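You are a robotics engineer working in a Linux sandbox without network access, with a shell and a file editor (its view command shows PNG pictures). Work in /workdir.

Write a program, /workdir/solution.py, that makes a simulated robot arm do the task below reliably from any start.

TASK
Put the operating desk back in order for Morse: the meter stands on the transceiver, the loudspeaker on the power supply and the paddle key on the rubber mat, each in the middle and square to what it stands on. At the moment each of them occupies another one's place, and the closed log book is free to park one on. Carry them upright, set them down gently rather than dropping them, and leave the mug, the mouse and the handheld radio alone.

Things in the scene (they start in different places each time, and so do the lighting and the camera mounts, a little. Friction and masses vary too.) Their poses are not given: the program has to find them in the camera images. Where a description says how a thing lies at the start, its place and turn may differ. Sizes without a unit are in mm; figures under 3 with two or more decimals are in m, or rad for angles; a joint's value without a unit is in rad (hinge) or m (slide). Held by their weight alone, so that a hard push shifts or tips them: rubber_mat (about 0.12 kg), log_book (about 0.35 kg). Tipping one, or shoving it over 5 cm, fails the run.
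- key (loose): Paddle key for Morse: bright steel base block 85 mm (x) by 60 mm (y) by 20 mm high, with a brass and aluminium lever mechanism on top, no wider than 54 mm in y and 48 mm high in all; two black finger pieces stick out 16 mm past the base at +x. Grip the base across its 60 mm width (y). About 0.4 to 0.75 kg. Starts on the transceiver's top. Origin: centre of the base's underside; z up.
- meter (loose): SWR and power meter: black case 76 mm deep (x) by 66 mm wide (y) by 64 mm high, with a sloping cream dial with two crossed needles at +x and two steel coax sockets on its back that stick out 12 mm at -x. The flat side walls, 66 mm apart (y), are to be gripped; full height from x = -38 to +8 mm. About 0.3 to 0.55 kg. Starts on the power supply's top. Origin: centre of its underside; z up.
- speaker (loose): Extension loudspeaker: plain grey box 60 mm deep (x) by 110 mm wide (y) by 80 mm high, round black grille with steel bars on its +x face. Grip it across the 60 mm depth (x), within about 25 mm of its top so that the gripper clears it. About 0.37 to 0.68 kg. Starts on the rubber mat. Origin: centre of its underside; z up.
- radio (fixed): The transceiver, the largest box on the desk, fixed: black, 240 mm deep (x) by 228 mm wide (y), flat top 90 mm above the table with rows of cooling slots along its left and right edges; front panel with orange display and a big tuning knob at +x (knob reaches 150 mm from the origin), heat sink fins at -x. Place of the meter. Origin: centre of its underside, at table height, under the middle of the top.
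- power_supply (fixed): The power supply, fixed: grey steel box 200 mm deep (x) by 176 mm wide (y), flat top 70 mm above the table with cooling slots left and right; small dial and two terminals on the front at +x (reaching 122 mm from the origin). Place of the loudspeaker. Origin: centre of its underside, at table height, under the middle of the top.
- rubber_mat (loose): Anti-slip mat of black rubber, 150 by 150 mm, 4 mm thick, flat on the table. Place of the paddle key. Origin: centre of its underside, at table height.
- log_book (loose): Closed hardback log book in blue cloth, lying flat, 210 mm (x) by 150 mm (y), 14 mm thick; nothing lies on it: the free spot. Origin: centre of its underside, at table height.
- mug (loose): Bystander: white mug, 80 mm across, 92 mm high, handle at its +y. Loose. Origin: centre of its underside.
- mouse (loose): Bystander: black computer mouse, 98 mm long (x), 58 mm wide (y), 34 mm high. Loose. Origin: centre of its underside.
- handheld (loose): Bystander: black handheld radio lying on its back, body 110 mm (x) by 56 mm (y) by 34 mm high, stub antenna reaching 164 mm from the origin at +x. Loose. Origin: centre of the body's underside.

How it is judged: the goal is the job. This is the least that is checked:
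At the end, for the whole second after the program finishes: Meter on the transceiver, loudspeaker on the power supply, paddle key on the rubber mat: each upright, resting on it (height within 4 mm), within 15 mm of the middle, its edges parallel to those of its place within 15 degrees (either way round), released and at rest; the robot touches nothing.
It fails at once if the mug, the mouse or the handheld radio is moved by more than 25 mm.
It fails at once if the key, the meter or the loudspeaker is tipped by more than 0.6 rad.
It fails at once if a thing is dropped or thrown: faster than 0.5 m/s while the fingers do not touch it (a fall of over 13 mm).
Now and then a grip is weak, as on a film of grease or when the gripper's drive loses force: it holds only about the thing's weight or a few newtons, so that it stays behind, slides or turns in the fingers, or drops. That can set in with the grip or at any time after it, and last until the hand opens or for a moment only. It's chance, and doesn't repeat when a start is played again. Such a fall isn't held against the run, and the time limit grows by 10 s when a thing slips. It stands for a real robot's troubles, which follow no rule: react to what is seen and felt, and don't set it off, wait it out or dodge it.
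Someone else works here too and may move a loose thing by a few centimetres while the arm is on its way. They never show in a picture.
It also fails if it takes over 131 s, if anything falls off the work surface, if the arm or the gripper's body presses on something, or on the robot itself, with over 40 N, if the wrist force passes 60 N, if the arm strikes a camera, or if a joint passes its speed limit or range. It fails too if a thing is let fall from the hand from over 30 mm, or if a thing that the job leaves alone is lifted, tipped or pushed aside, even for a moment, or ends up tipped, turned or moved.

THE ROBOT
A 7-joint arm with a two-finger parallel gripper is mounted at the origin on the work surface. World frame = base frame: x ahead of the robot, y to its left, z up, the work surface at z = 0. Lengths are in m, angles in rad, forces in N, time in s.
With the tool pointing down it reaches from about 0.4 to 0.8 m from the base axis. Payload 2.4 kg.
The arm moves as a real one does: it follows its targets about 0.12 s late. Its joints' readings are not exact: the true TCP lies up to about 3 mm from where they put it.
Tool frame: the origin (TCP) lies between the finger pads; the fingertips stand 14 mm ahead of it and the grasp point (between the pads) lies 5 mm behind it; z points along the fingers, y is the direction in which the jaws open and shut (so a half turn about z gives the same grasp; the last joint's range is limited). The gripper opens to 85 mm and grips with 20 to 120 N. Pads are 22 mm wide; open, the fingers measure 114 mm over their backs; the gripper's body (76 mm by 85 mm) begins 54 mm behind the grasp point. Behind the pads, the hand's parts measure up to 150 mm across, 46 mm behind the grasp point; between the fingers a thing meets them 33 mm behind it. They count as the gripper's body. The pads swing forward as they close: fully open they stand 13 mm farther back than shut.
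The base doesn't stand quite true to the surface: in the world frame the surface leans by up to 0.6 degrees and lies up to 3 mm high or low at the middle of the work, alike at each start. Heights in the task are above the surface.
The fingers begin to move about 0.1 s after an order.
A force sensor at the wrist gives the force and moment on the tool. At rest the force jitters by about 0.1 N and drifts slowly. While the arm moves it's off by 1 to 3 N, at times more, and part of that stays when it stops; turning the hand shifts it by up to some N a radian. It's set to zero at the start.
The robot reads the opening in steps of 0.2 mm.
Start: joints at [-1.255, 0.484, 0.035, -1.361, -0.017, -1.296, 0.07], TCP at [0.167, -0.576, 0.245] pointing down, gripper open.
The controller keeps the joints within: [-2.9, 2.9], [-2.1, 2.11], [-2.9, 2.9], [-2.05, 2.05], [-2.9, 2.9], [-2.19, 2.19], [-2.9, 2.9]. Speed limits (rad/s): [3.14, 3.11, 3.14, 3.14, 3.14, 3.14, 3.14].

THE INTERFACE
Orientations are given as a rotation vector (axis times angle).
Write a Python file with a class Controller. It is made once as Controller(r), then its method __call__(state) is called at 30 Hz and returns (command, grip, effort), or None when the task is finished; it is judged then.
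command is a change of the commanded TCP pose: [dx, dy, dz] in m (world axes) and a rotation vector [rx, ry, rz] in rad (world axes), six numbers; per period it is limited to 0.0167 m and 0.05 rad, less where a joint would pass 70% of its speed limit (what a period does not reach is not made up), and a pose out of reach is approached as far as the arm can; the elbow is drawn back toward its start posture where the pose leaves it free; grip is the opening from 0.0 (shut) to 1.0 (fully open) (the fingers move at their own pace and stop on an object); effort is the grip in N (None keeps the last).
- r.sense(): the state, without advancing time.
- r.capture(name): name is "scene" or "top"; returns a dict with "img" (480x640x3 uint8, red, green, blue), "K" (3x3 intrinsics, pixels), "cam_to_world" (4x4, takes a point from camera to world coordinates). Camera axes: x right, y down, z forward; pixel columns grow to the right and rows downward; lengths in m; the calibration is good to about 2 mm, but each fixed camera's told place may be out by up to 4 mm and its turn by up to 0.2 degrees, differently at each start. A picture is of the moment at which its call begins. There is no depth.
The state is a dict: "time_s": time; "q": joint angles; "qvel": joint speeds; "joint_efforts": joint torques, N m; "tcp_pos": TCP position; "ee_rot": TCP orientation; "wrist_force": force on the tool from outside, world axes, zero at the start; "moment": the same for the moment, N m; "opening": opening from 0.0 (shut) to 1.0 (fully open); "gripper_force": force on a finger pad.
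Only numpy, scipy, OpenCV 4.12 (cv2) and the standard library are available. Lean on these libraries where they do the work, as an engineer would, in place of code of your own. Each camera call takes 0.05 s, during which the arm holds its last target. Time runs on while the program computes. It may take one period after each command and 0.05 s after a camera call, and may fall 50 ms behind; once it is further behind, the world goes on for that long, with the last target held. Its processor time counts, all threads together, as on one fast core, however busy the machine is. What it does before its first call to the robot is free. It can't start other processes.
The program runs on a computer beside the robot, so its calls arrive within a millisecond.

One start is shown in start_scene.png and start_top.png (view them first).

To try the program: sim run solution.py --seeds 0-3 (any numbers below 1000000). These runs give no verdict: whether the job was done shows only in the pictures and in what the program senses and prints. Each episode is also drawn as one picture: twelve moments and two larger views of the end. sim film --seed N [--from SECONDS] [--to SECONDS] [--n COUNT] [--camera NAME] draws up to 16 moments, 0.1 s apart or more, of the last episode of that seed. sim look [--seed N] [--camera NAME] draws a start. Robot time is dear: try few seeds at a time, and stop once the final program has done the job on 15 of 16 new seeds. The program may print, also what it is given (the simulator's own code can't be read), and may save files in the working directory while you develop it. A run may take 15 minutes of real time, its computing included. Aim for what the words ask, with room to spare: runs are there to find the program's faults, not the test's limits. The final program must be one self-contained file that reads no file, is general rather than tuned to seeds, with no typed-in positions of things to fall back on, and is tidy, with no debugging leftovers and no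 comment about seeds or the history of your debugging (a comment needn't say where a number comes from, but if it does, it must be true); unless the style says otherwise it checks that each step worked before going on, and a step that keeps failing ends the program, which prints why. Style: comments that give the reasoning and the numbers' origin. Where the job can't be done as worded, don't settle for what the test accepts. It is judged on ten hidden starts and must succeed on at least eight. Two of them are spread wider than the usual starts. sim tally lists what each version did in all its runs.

View /workdir/start_scene.png

View /workdir/start_top.png

```bash
cd /workdir; ls -la; sim --help; sim run --help; sim look --help; sim film --help; nproc; python3 -c "import cv2, scipy, numpy; print(cv2.__version__, scipy.__version__, numpy.__version__)"
```

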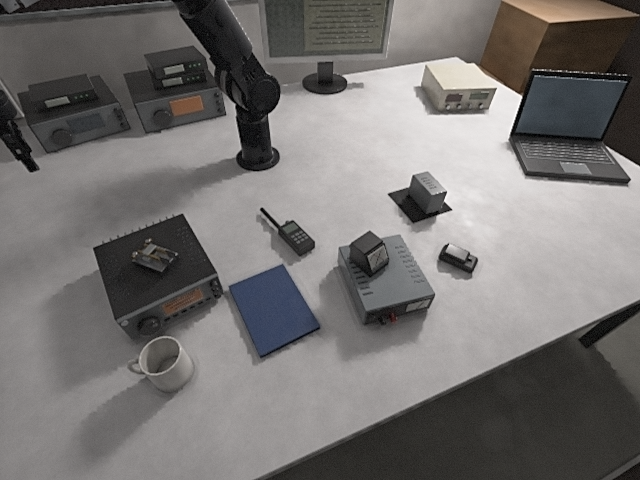

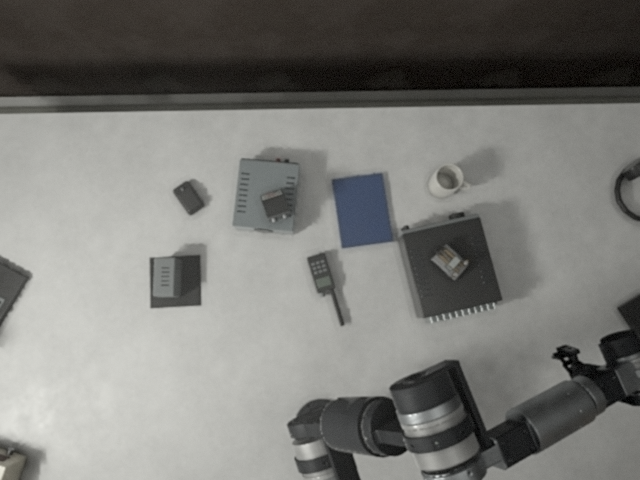

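```text
total 768
drwxr-xr-x  3 agent agent   4096 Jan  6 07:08 .
drwxr-xr-x 23 root  root    4096 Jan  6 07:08 ..
drwxr-xr-x  2 agent agent   4096 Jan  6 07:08 pics
-rw-r--r--  1 agent agent 417505 Jan  1  1970 start_scene.png
-rw-r--r--  1 agent agent 355953 Jan  1  1970 start_top.png
usage: sim [-h] {run,look,film,tally} ...

positional arguments:
  {run,look,film,tally}

options:
  -h, --help            show this help message and exit
usage: sim run [-h] [--seeds SEEDS] [--film] program

positional arguments:
  program

options:
  -h, --help     show this help message and exit
  --seeds SEEDS
  --film
usage: sim look [-h] [--seed SEED] [--camera CAMERA]

options:
  -h, --help       show this help message and exit
  --seed SEED
  --camera CAMERA
usage: sim film [-h] [--seed SEED] [--from START] [--to STOP] [--n N]
                [--camera CAMERA]

options:
  -h, --help       show this help message and exit
  --seed SEED
  --from START
  --to STOP
  --n N
  --camera CAMERA
4
4.12.0 1.16.1 2.3.5
```

```bash
cd /workdir; for s in 0 1 2; do sim look --seed $s; done; sim look --seed 1 --camera top; ls -la pics; sim tally
```

```text
picture: /workdir/pics/look_1.png
picture: /workdir/pics/look_2.png
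picture: /workdir/pics/look_3.png
picture: /workdir/pics/look_4.png
total 1568
drwxr-xr-x 2 agent agent   4096 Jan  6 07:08 .
drwxr-xr-x 3 agent agent   4096 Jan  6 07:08 ..
-rw-r--r-- 1 agent agent 403259 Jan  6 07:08 look_1.png
-rw-r--r-- 1 agent agent 405957 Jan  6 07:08 look_2.png
-rw-r--r-- 1 agent agent 406616 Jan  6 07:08 look_3.png
-rw-r--r-- 1 agent agent 370848 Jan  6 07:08 look_4.png
no runs yet
```

```bash
cd /workdir; mkdir -p data; cat > cap.py <<'E'
import numpy as np, pickle, os, time
class Controller:
    def __init__(s, r):
        s.r=r
        d={'state':r.sense()}
        for n in ('top','scene'):
            d[n]=[r.capture(n) for _ in range(3)]
        key='%08x'%(hash(d['top'][0]['cam_to_world'].tobytes())&0xffffffff)
        pickle.dump(d,open('/workdir/data/cap_%f.pkl'%time.time(),'wb'))
        np.set_printoptions(precision=4,suppress=True)
        print(d['state'])
        for n in ('top','scene'): print(n,d[n][0]['K'],d[n][0]['cam_to_world'], d[n][0].keys())
    def __call__(s,st): return None
E
time sim run cap.py --seeds 0-1; ls data pics
```

```text
seed 0: ran (1.6 s)
  peaks (forces smoothed over 0.04 s; joint_speed as a share of its limit): {'wrist_N': 0.02, 'joint_speed': 0.0}
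  printed:
    {'time_s': 0.0, 'q': array([-1.2553,  0.4845,  0.0354, -1.3619, -0.017 , -1.2965,  0.0701]), 'qvel': array([-0.0008, -0.0005, -0.0006,  0.    ,  0.0004,  0.0013,  0.0002]), 'joint_efforts': array([  0.064 , -39.4278,  -1.5863,  14.2067,  -0.6221,  -0.0144,
             0.0045]), 'tcp_pos': array([ 0.1668, -0.576 ,  0.2449]), 'ee_rot': array([-2.511 ,  1.8869,  0.0012]), 'wrist_force': array([0., 0., 0.]), 'moment': array([-0.0027, -0.0018, -0.0041]), 'gripper_force': 0.0, 'opening': 0.9995081967213115}
    top [[499.3831   0.     313.8162]
     [  0.     499.3831 242.7756]
     [  0.       0.       1.    ]] [[-0.0059 -0.9877  0.1563  0.3236]
     [-1.      0.0049 -0.0065  0.0147]
     [ 0.0057 -0.1563 -0.9877  1.4494]
     [ 0.      0.      0.      1.    ]] dict_keys(['img', 'K', 'cam_to_world'])
    scene [[342.715    0.     321.7254]
     [  0.     342.715  242.0571]
     [  0.       0.       1.    ]] [[ 0.364   0.7245 -0.5854  1.0602]
     [ 0.9314 -0.2836  0.2281 -0.1869]
     [-0.0008 -0.6282 -0.778   0.7792]
     [ 0.      0.      0.      1.    ]] dict_keys(['img', 'K', 'cam_to_world'])
seed 1: ran (1.6 s)
  peaks (forces smoothed over 0.04 s; joint_speed as a share of its limit): {'wrist_N': 0.02, 'joint_speed': 0.0}
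  printed:
    {'time_s': 0.0, 'q': array([-1.2553,  0.4845,  0.0354, -1.3619, -0.017 , -1.2965,  0.0701]), 'qvel': array([-0.0007, -0.0002,  0.0008,  0.0007,  0.0005,  0.0007,  0.0004]), 'joint_efforts': array([  0.0646, -39.4229,  -1.5839,  14.2125,  -0.6177,  -0.0125,
             0.0045]), 'tcp_pos': array([ 0.1668, -0.576 ,  0.2449]), 'ee_rot': array([-2.511 ,  1.8869,  0.0012]), 'wrist_force': array([0., 0., 0.]), 'moment': array([ 0.004 , -0.0092,  0.0027]), 'gripper_force': 0.0, 'opening': 0.9995081967213115}
    top [[499.3831   0.     313.8162]
     [  0.     499.3831 242.7756]
     [  0.       0.       1.    ]] [[-0.02   -0.9864  0.1631  0.3086]
     [-0.9998  0.0196 -0.0041  0.0246]
     [ 0.0008 -0.1631 -0.9866  1.472 ]
     [ 0.      0.      0.      1.    ]] dict_keys(['img', 'K', 'cam_to_world'])
    scene [[342.715    0.     321.7254]
     [  0.     342.715  242.0571]
     [  0.       0.       1.    ]] [[ 0.4058  0.6906 -0.5987  1.0621]
     [ 0.9139 -0.3048  0.268  -0.2091]
     [ 0.0026 -0.6559 -0.7548  0.7428]
     [ 0.      0.      0.      1.    ]] dict_keys(['img', 'K', 'cam_to_world'])
2 run
data:
cap_1799219326.279946.pkl
cap_1799219326.388857.pkl

pics:
look_1.png
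look_2.png
look_3.png
look_4.png

real	0m2.400s
user	0m0.024s
sys	0m0.008s
```

```bash
cd /workdir; rm data/*; sed -i '/print(/d' cap.py; for s in $(seq 0 23); do sim run cap.py --seeds $s >/dev/null; mv data/cap_*.pkl data/s$s.pkl; done
cat > mont.py <<'E'
import pickle,cv2,numpy as np
for n in ('top','scene'):
  for b in (0,1):
    ims=[]
    for s in range(b*12,b*12+12):
        d=pickle.load(open(f'data/s{s}.pkl','rb')); im=d[n][0]['img'][...,::-1].copy()
        cv2.putText(im,str(s),(10,30),0,1,(0,255,0),2); ims.append(im)
    cv2.imwrite(f'pics/m_{n}{b}.png',np.vstack([np.hstack(ims[i:i+3]) for i in range(0,12,3)]))
E
python3 mont.py
```

View /workdir/pics/m_top0.png

View /workdir/pics/m_scene0.png

View /workdir/pics/m_top1.png

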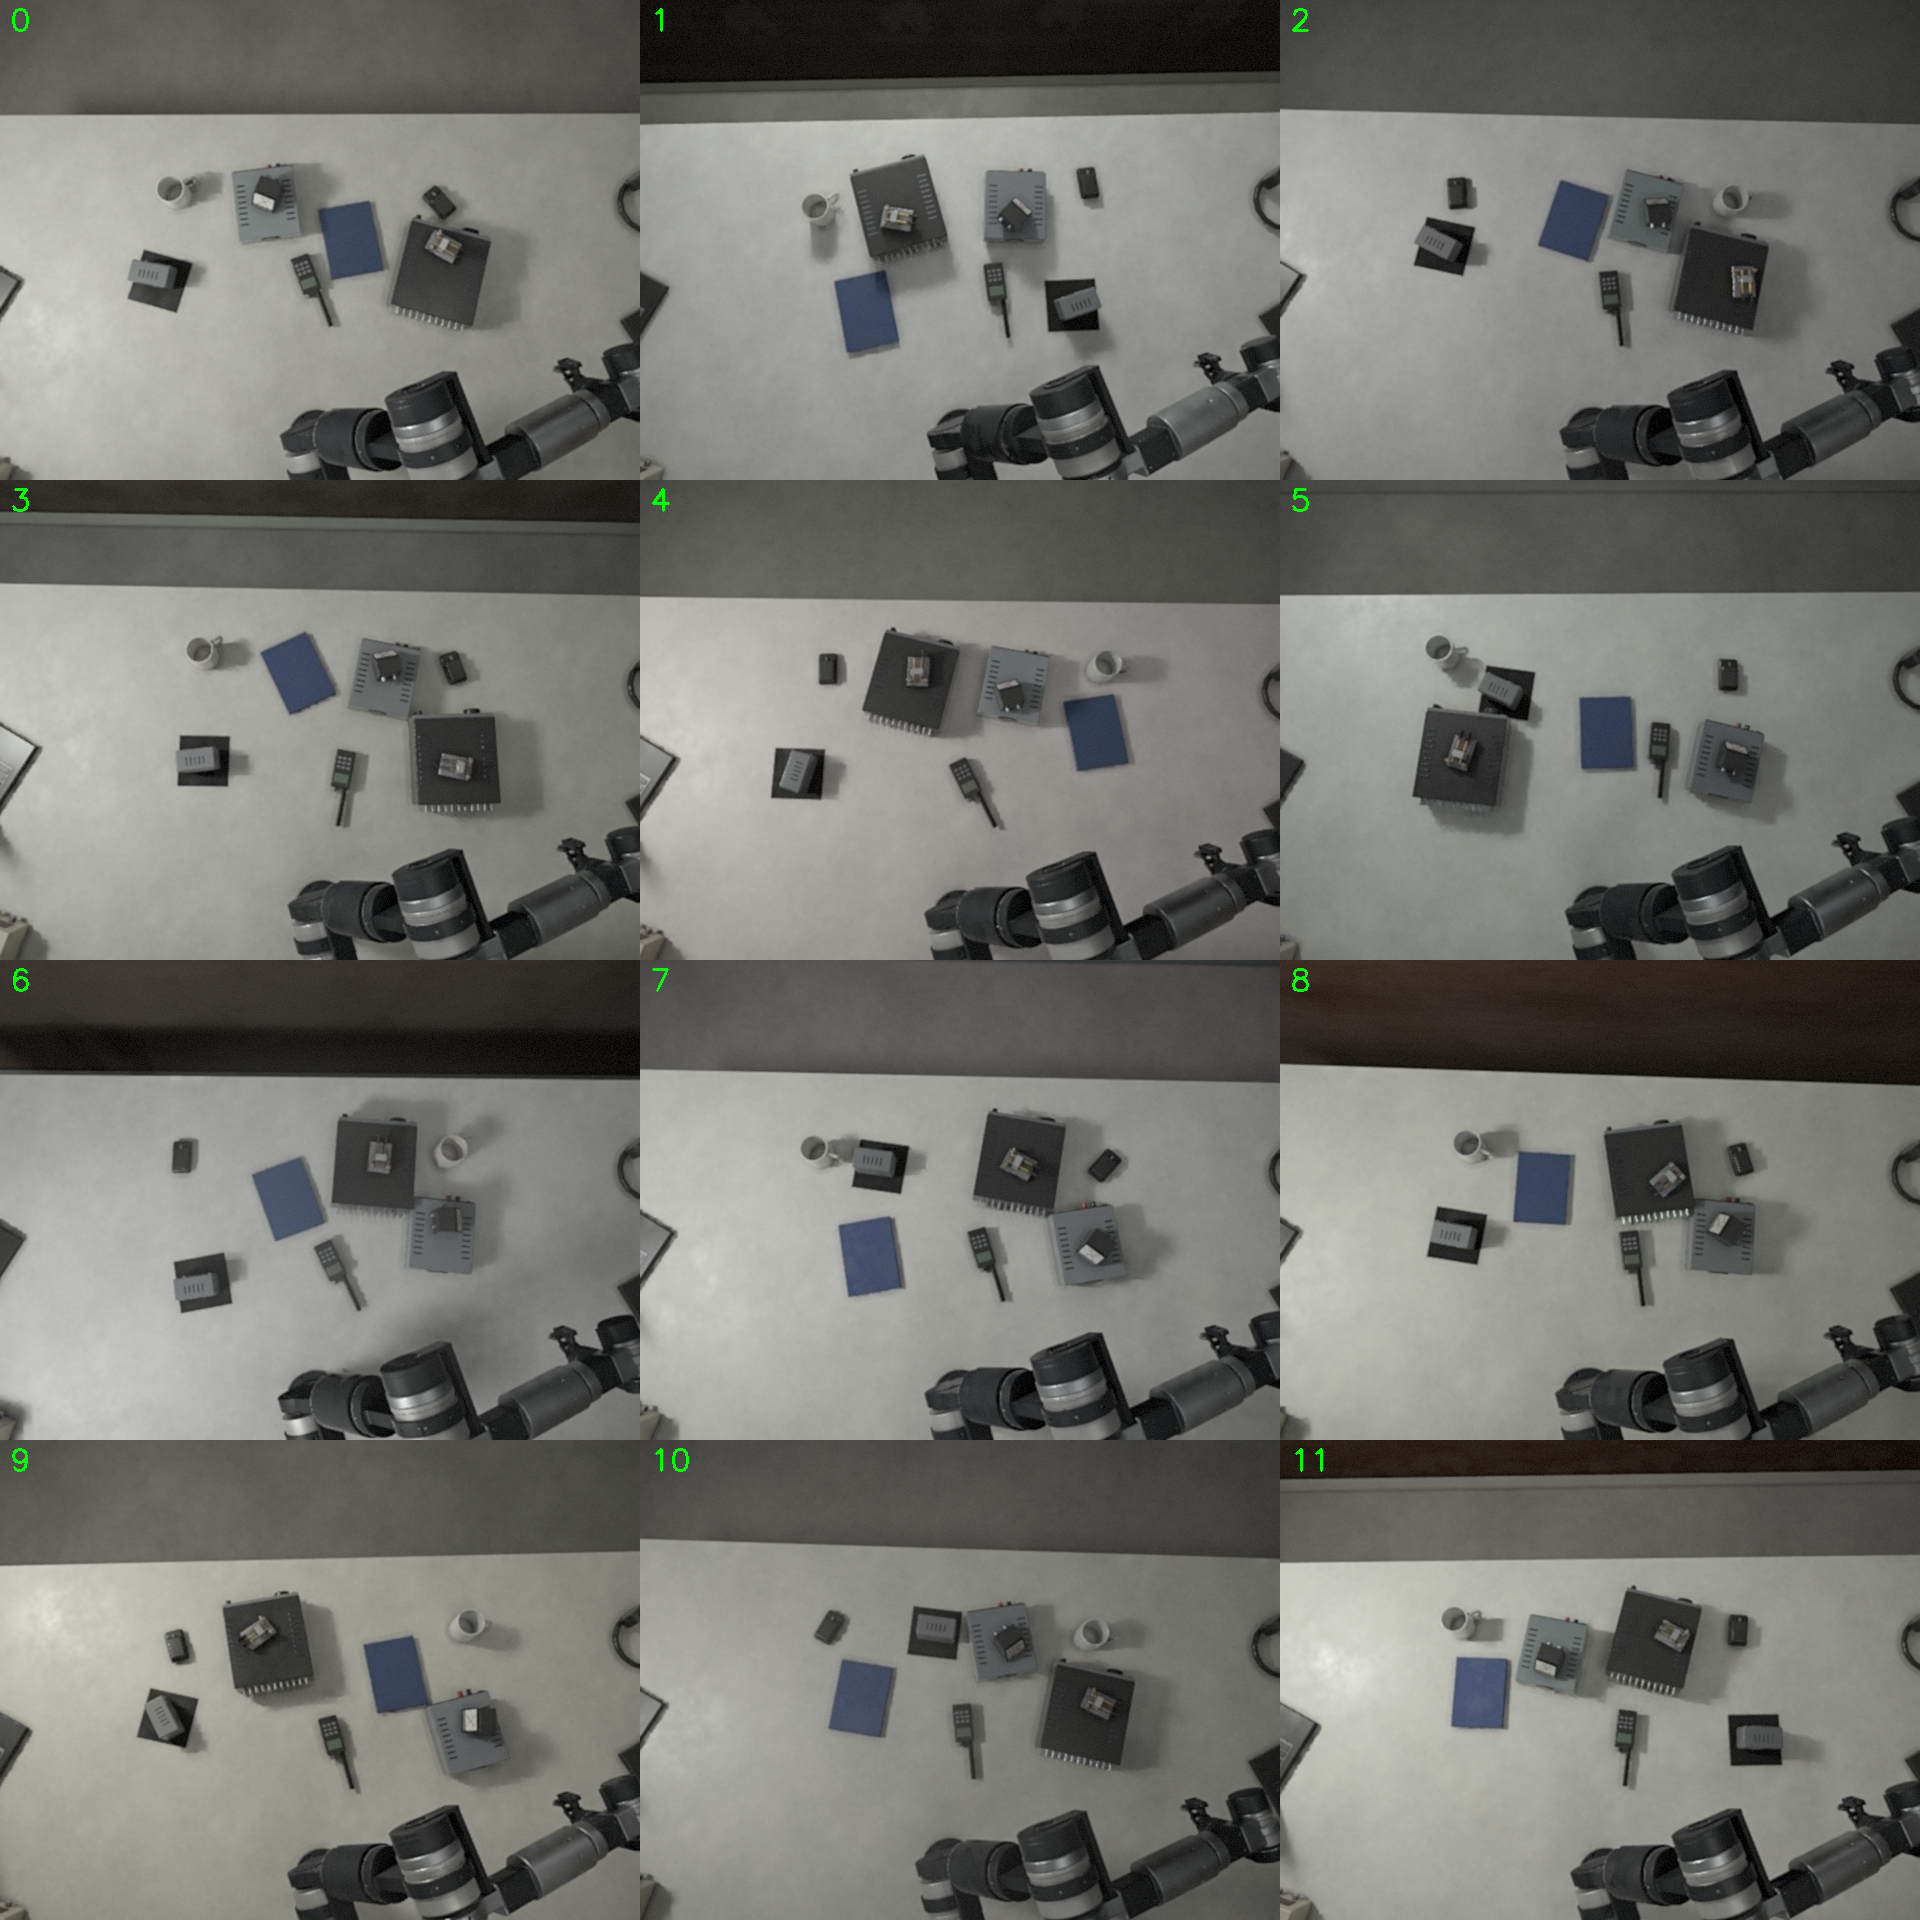

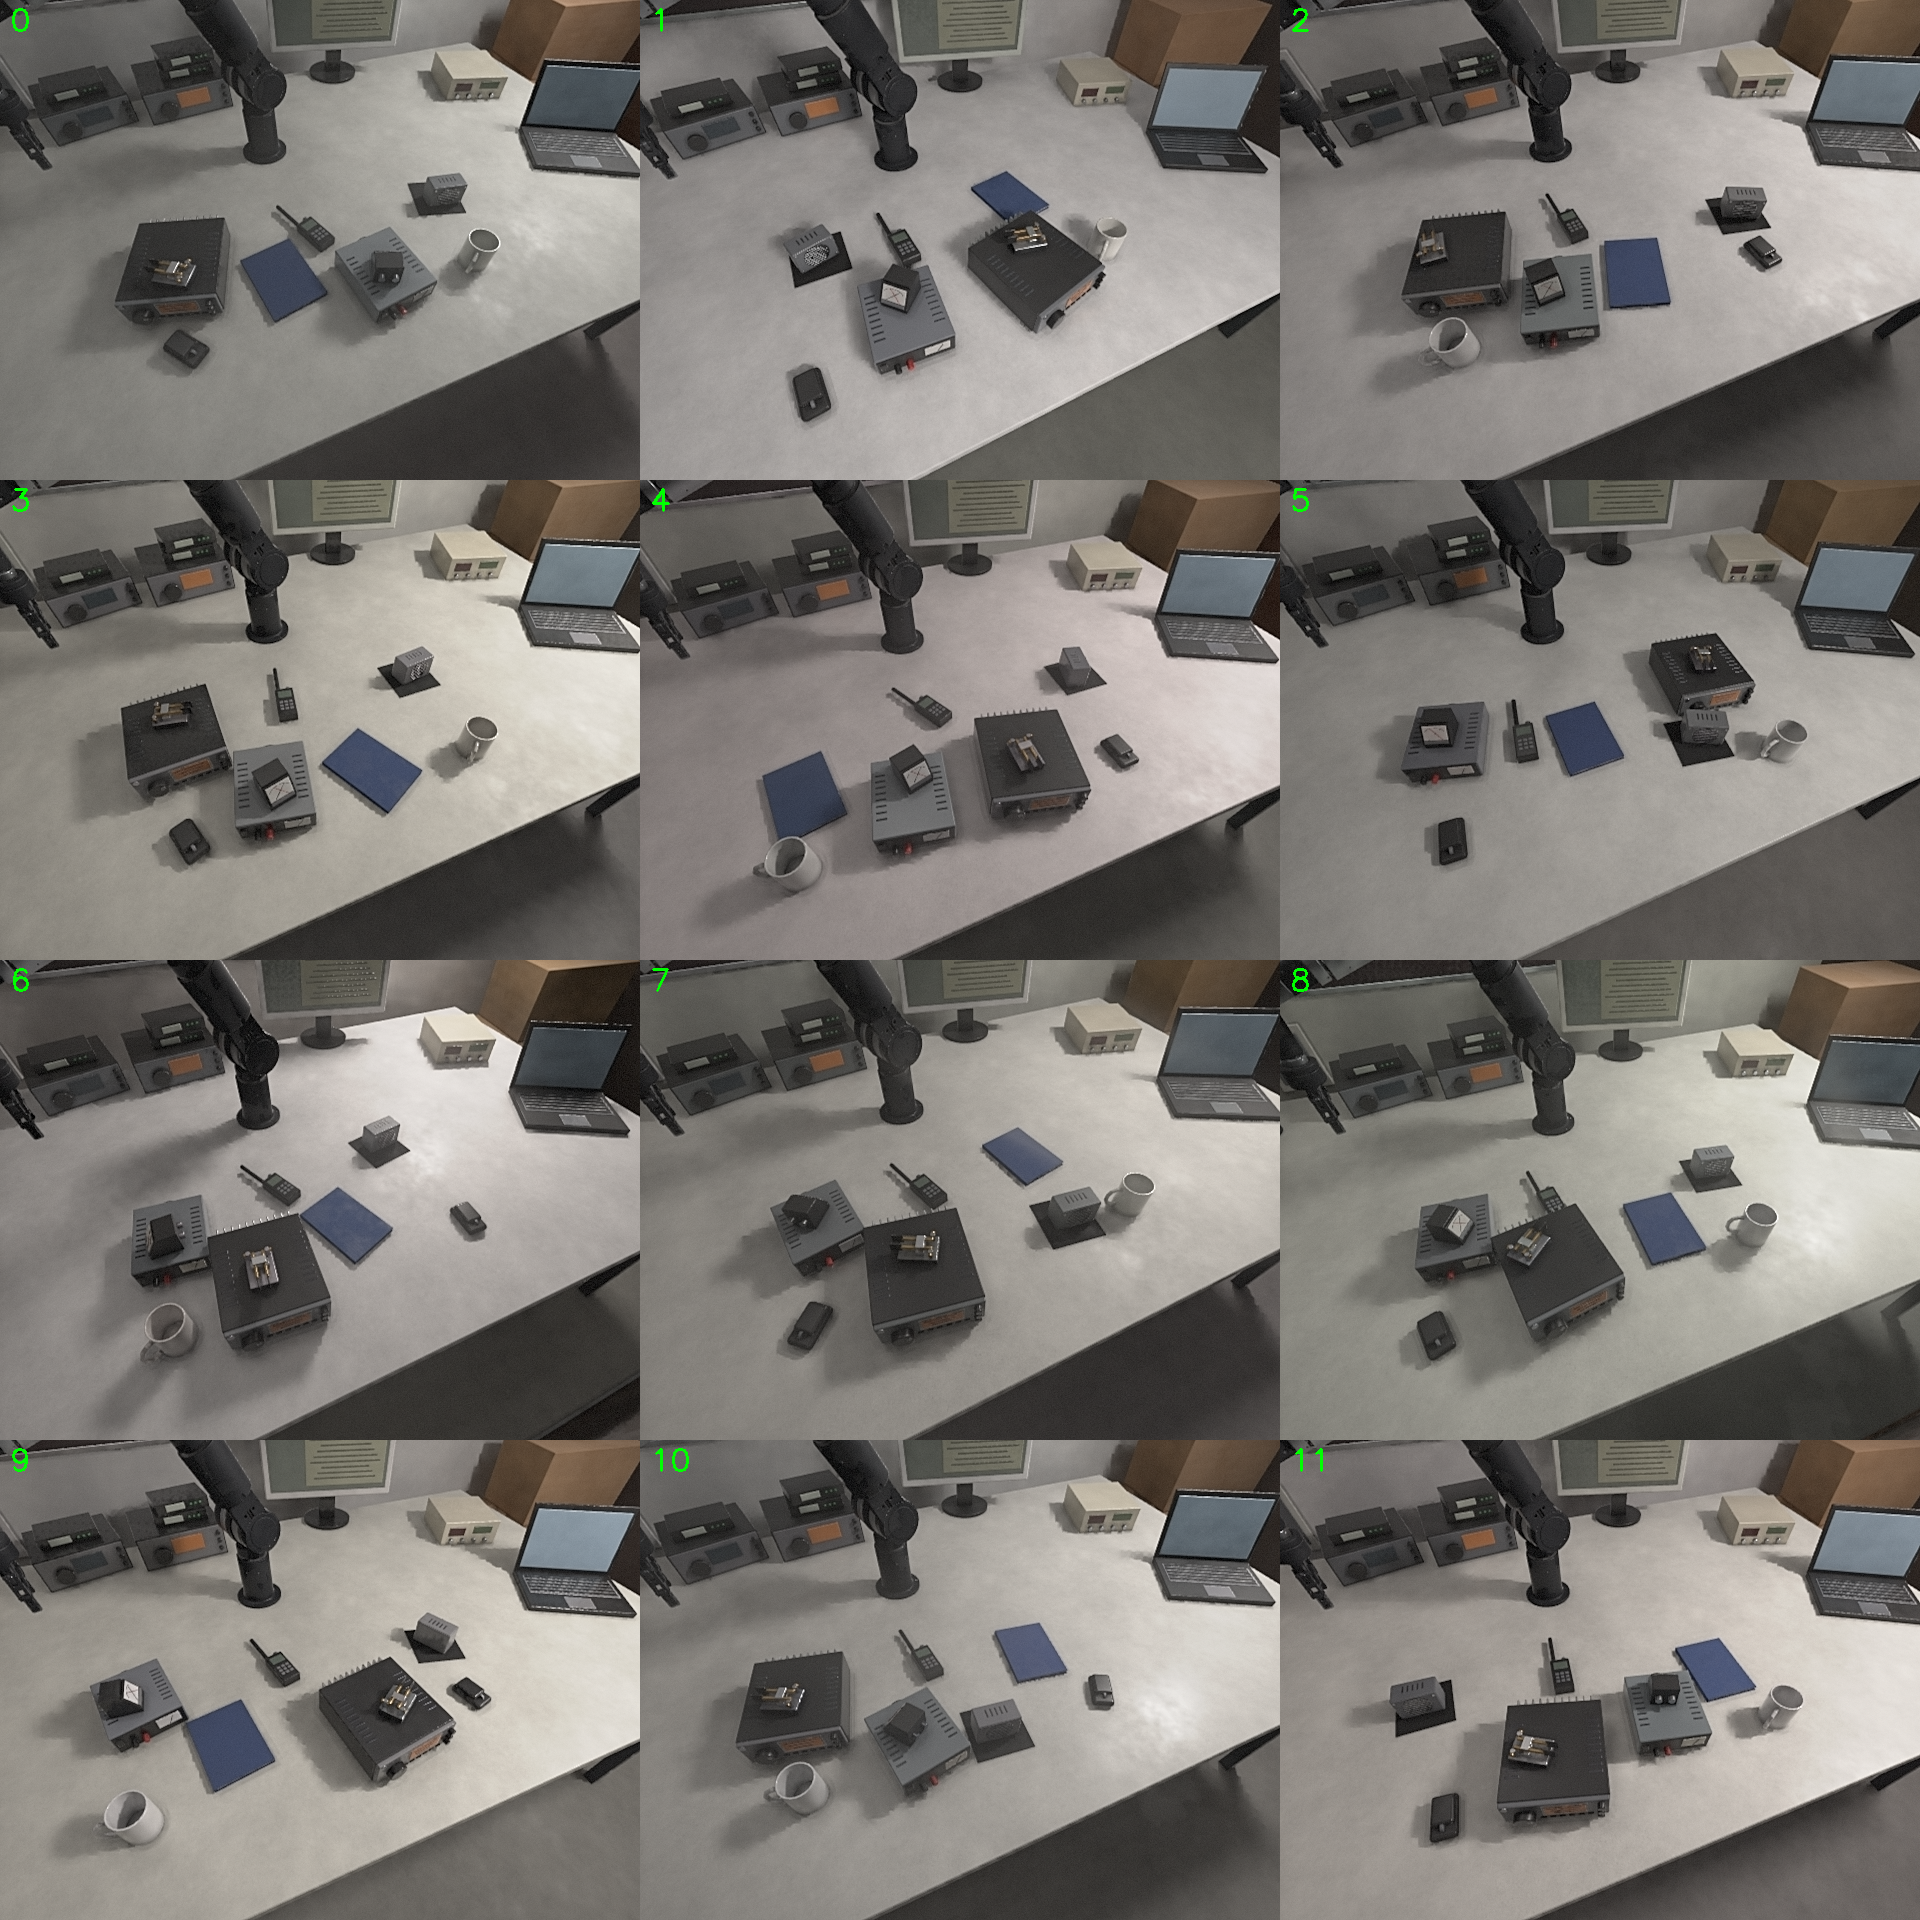

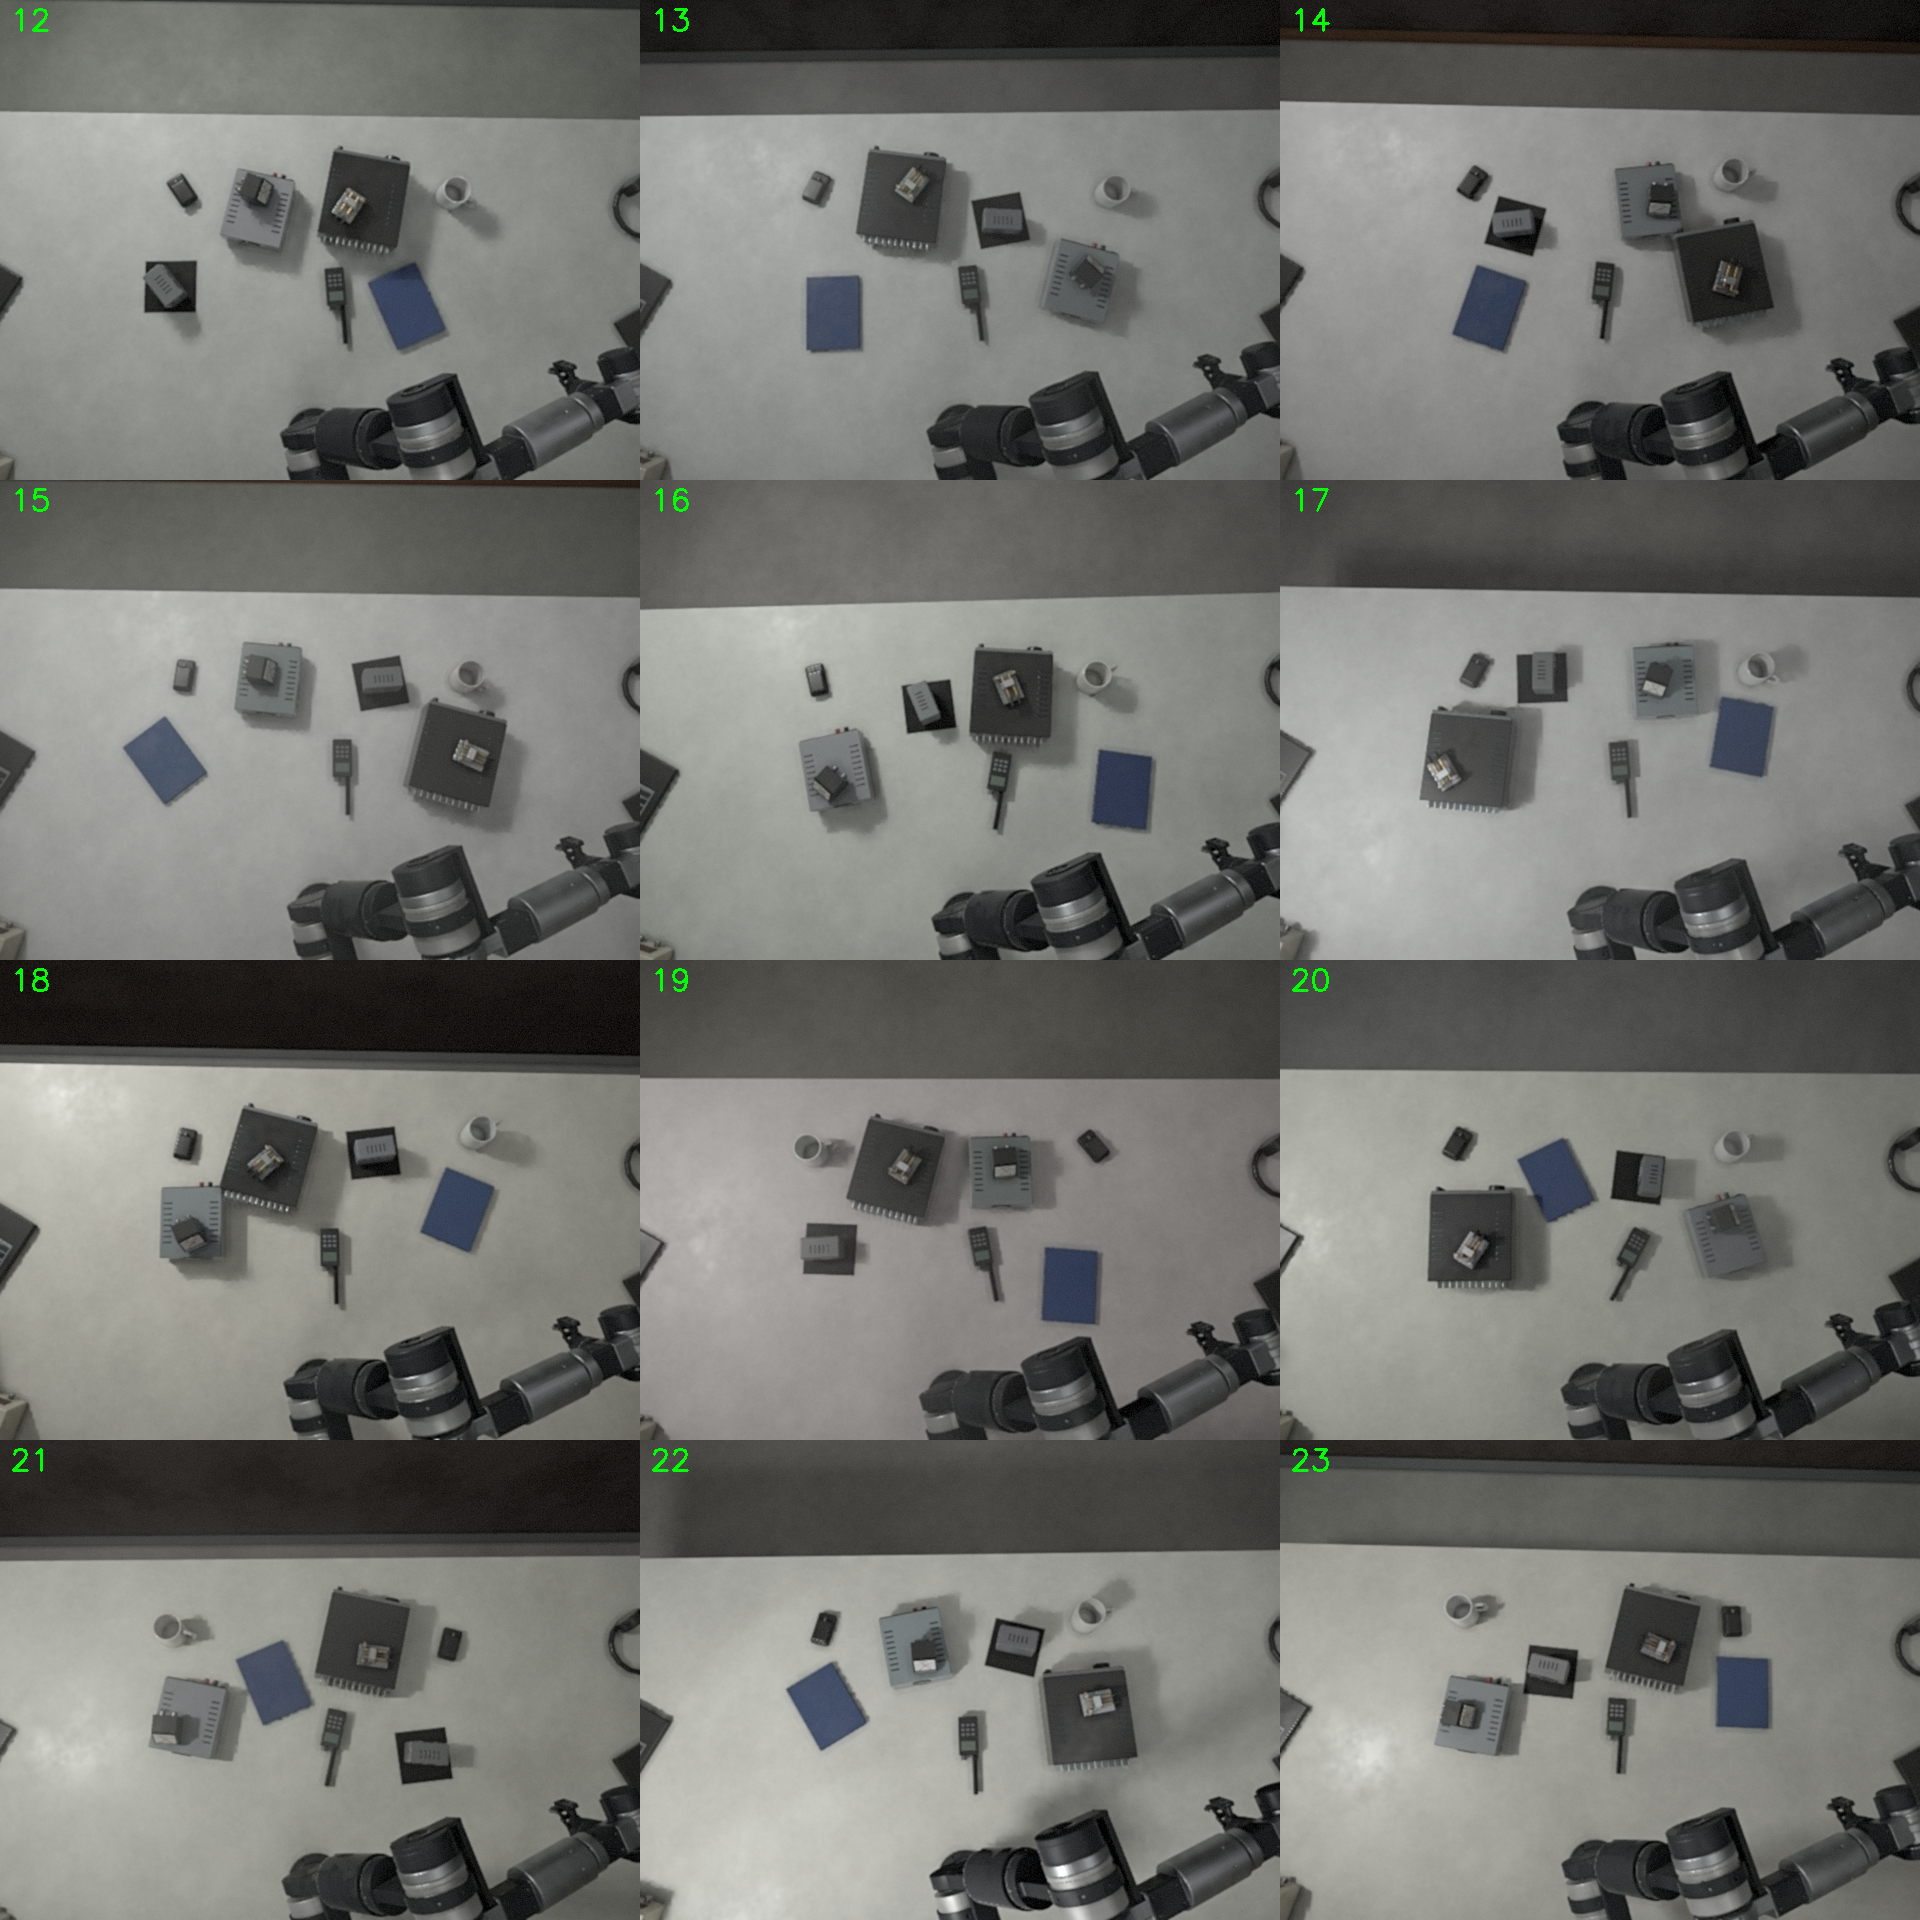

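```bash
cd /workdir; cat > z.py <<'E'
import pickle,cv2,numpy as np,sys
rows=[]
for s in (1,4):
    d=pickle.load(open(f'data/s{s}.pkl','rb'))
    for n,box in (('top',(120,140,500,360)),('scene',(110,160,490,380))):
        im=np.mean([c['img'] for c in d[n]],0)[...,::-1]
        print(n,np.std(d[n][0]['img'].astype(float)-d[n][1]['img'])/1.41)
        im=255*(im/255)**0.7
        rows.append(cv2.resize(im[box[1]:box[3],box[0]:box[2]],None,fx=4.5,fy=4.5,interpolation=cv2.INTER_CUBIC))
    cv2.imwrite(f'pics/z{s}.png',np.vstack(rows[-2:]))
E
python3 z.py
```

View /workdir/pics/z1.png

View /workdir/pics/z4.png

```text
top 2.3303742345367526
scene 2.000902587046591
top 1.6491102557877113
scene 2.117180972430677
[ WARN:0@0.154] global loadsave.cpp:1063 imwrite_ Unsupported depth image for selected encoder is fallbacked to CV_8U.
```

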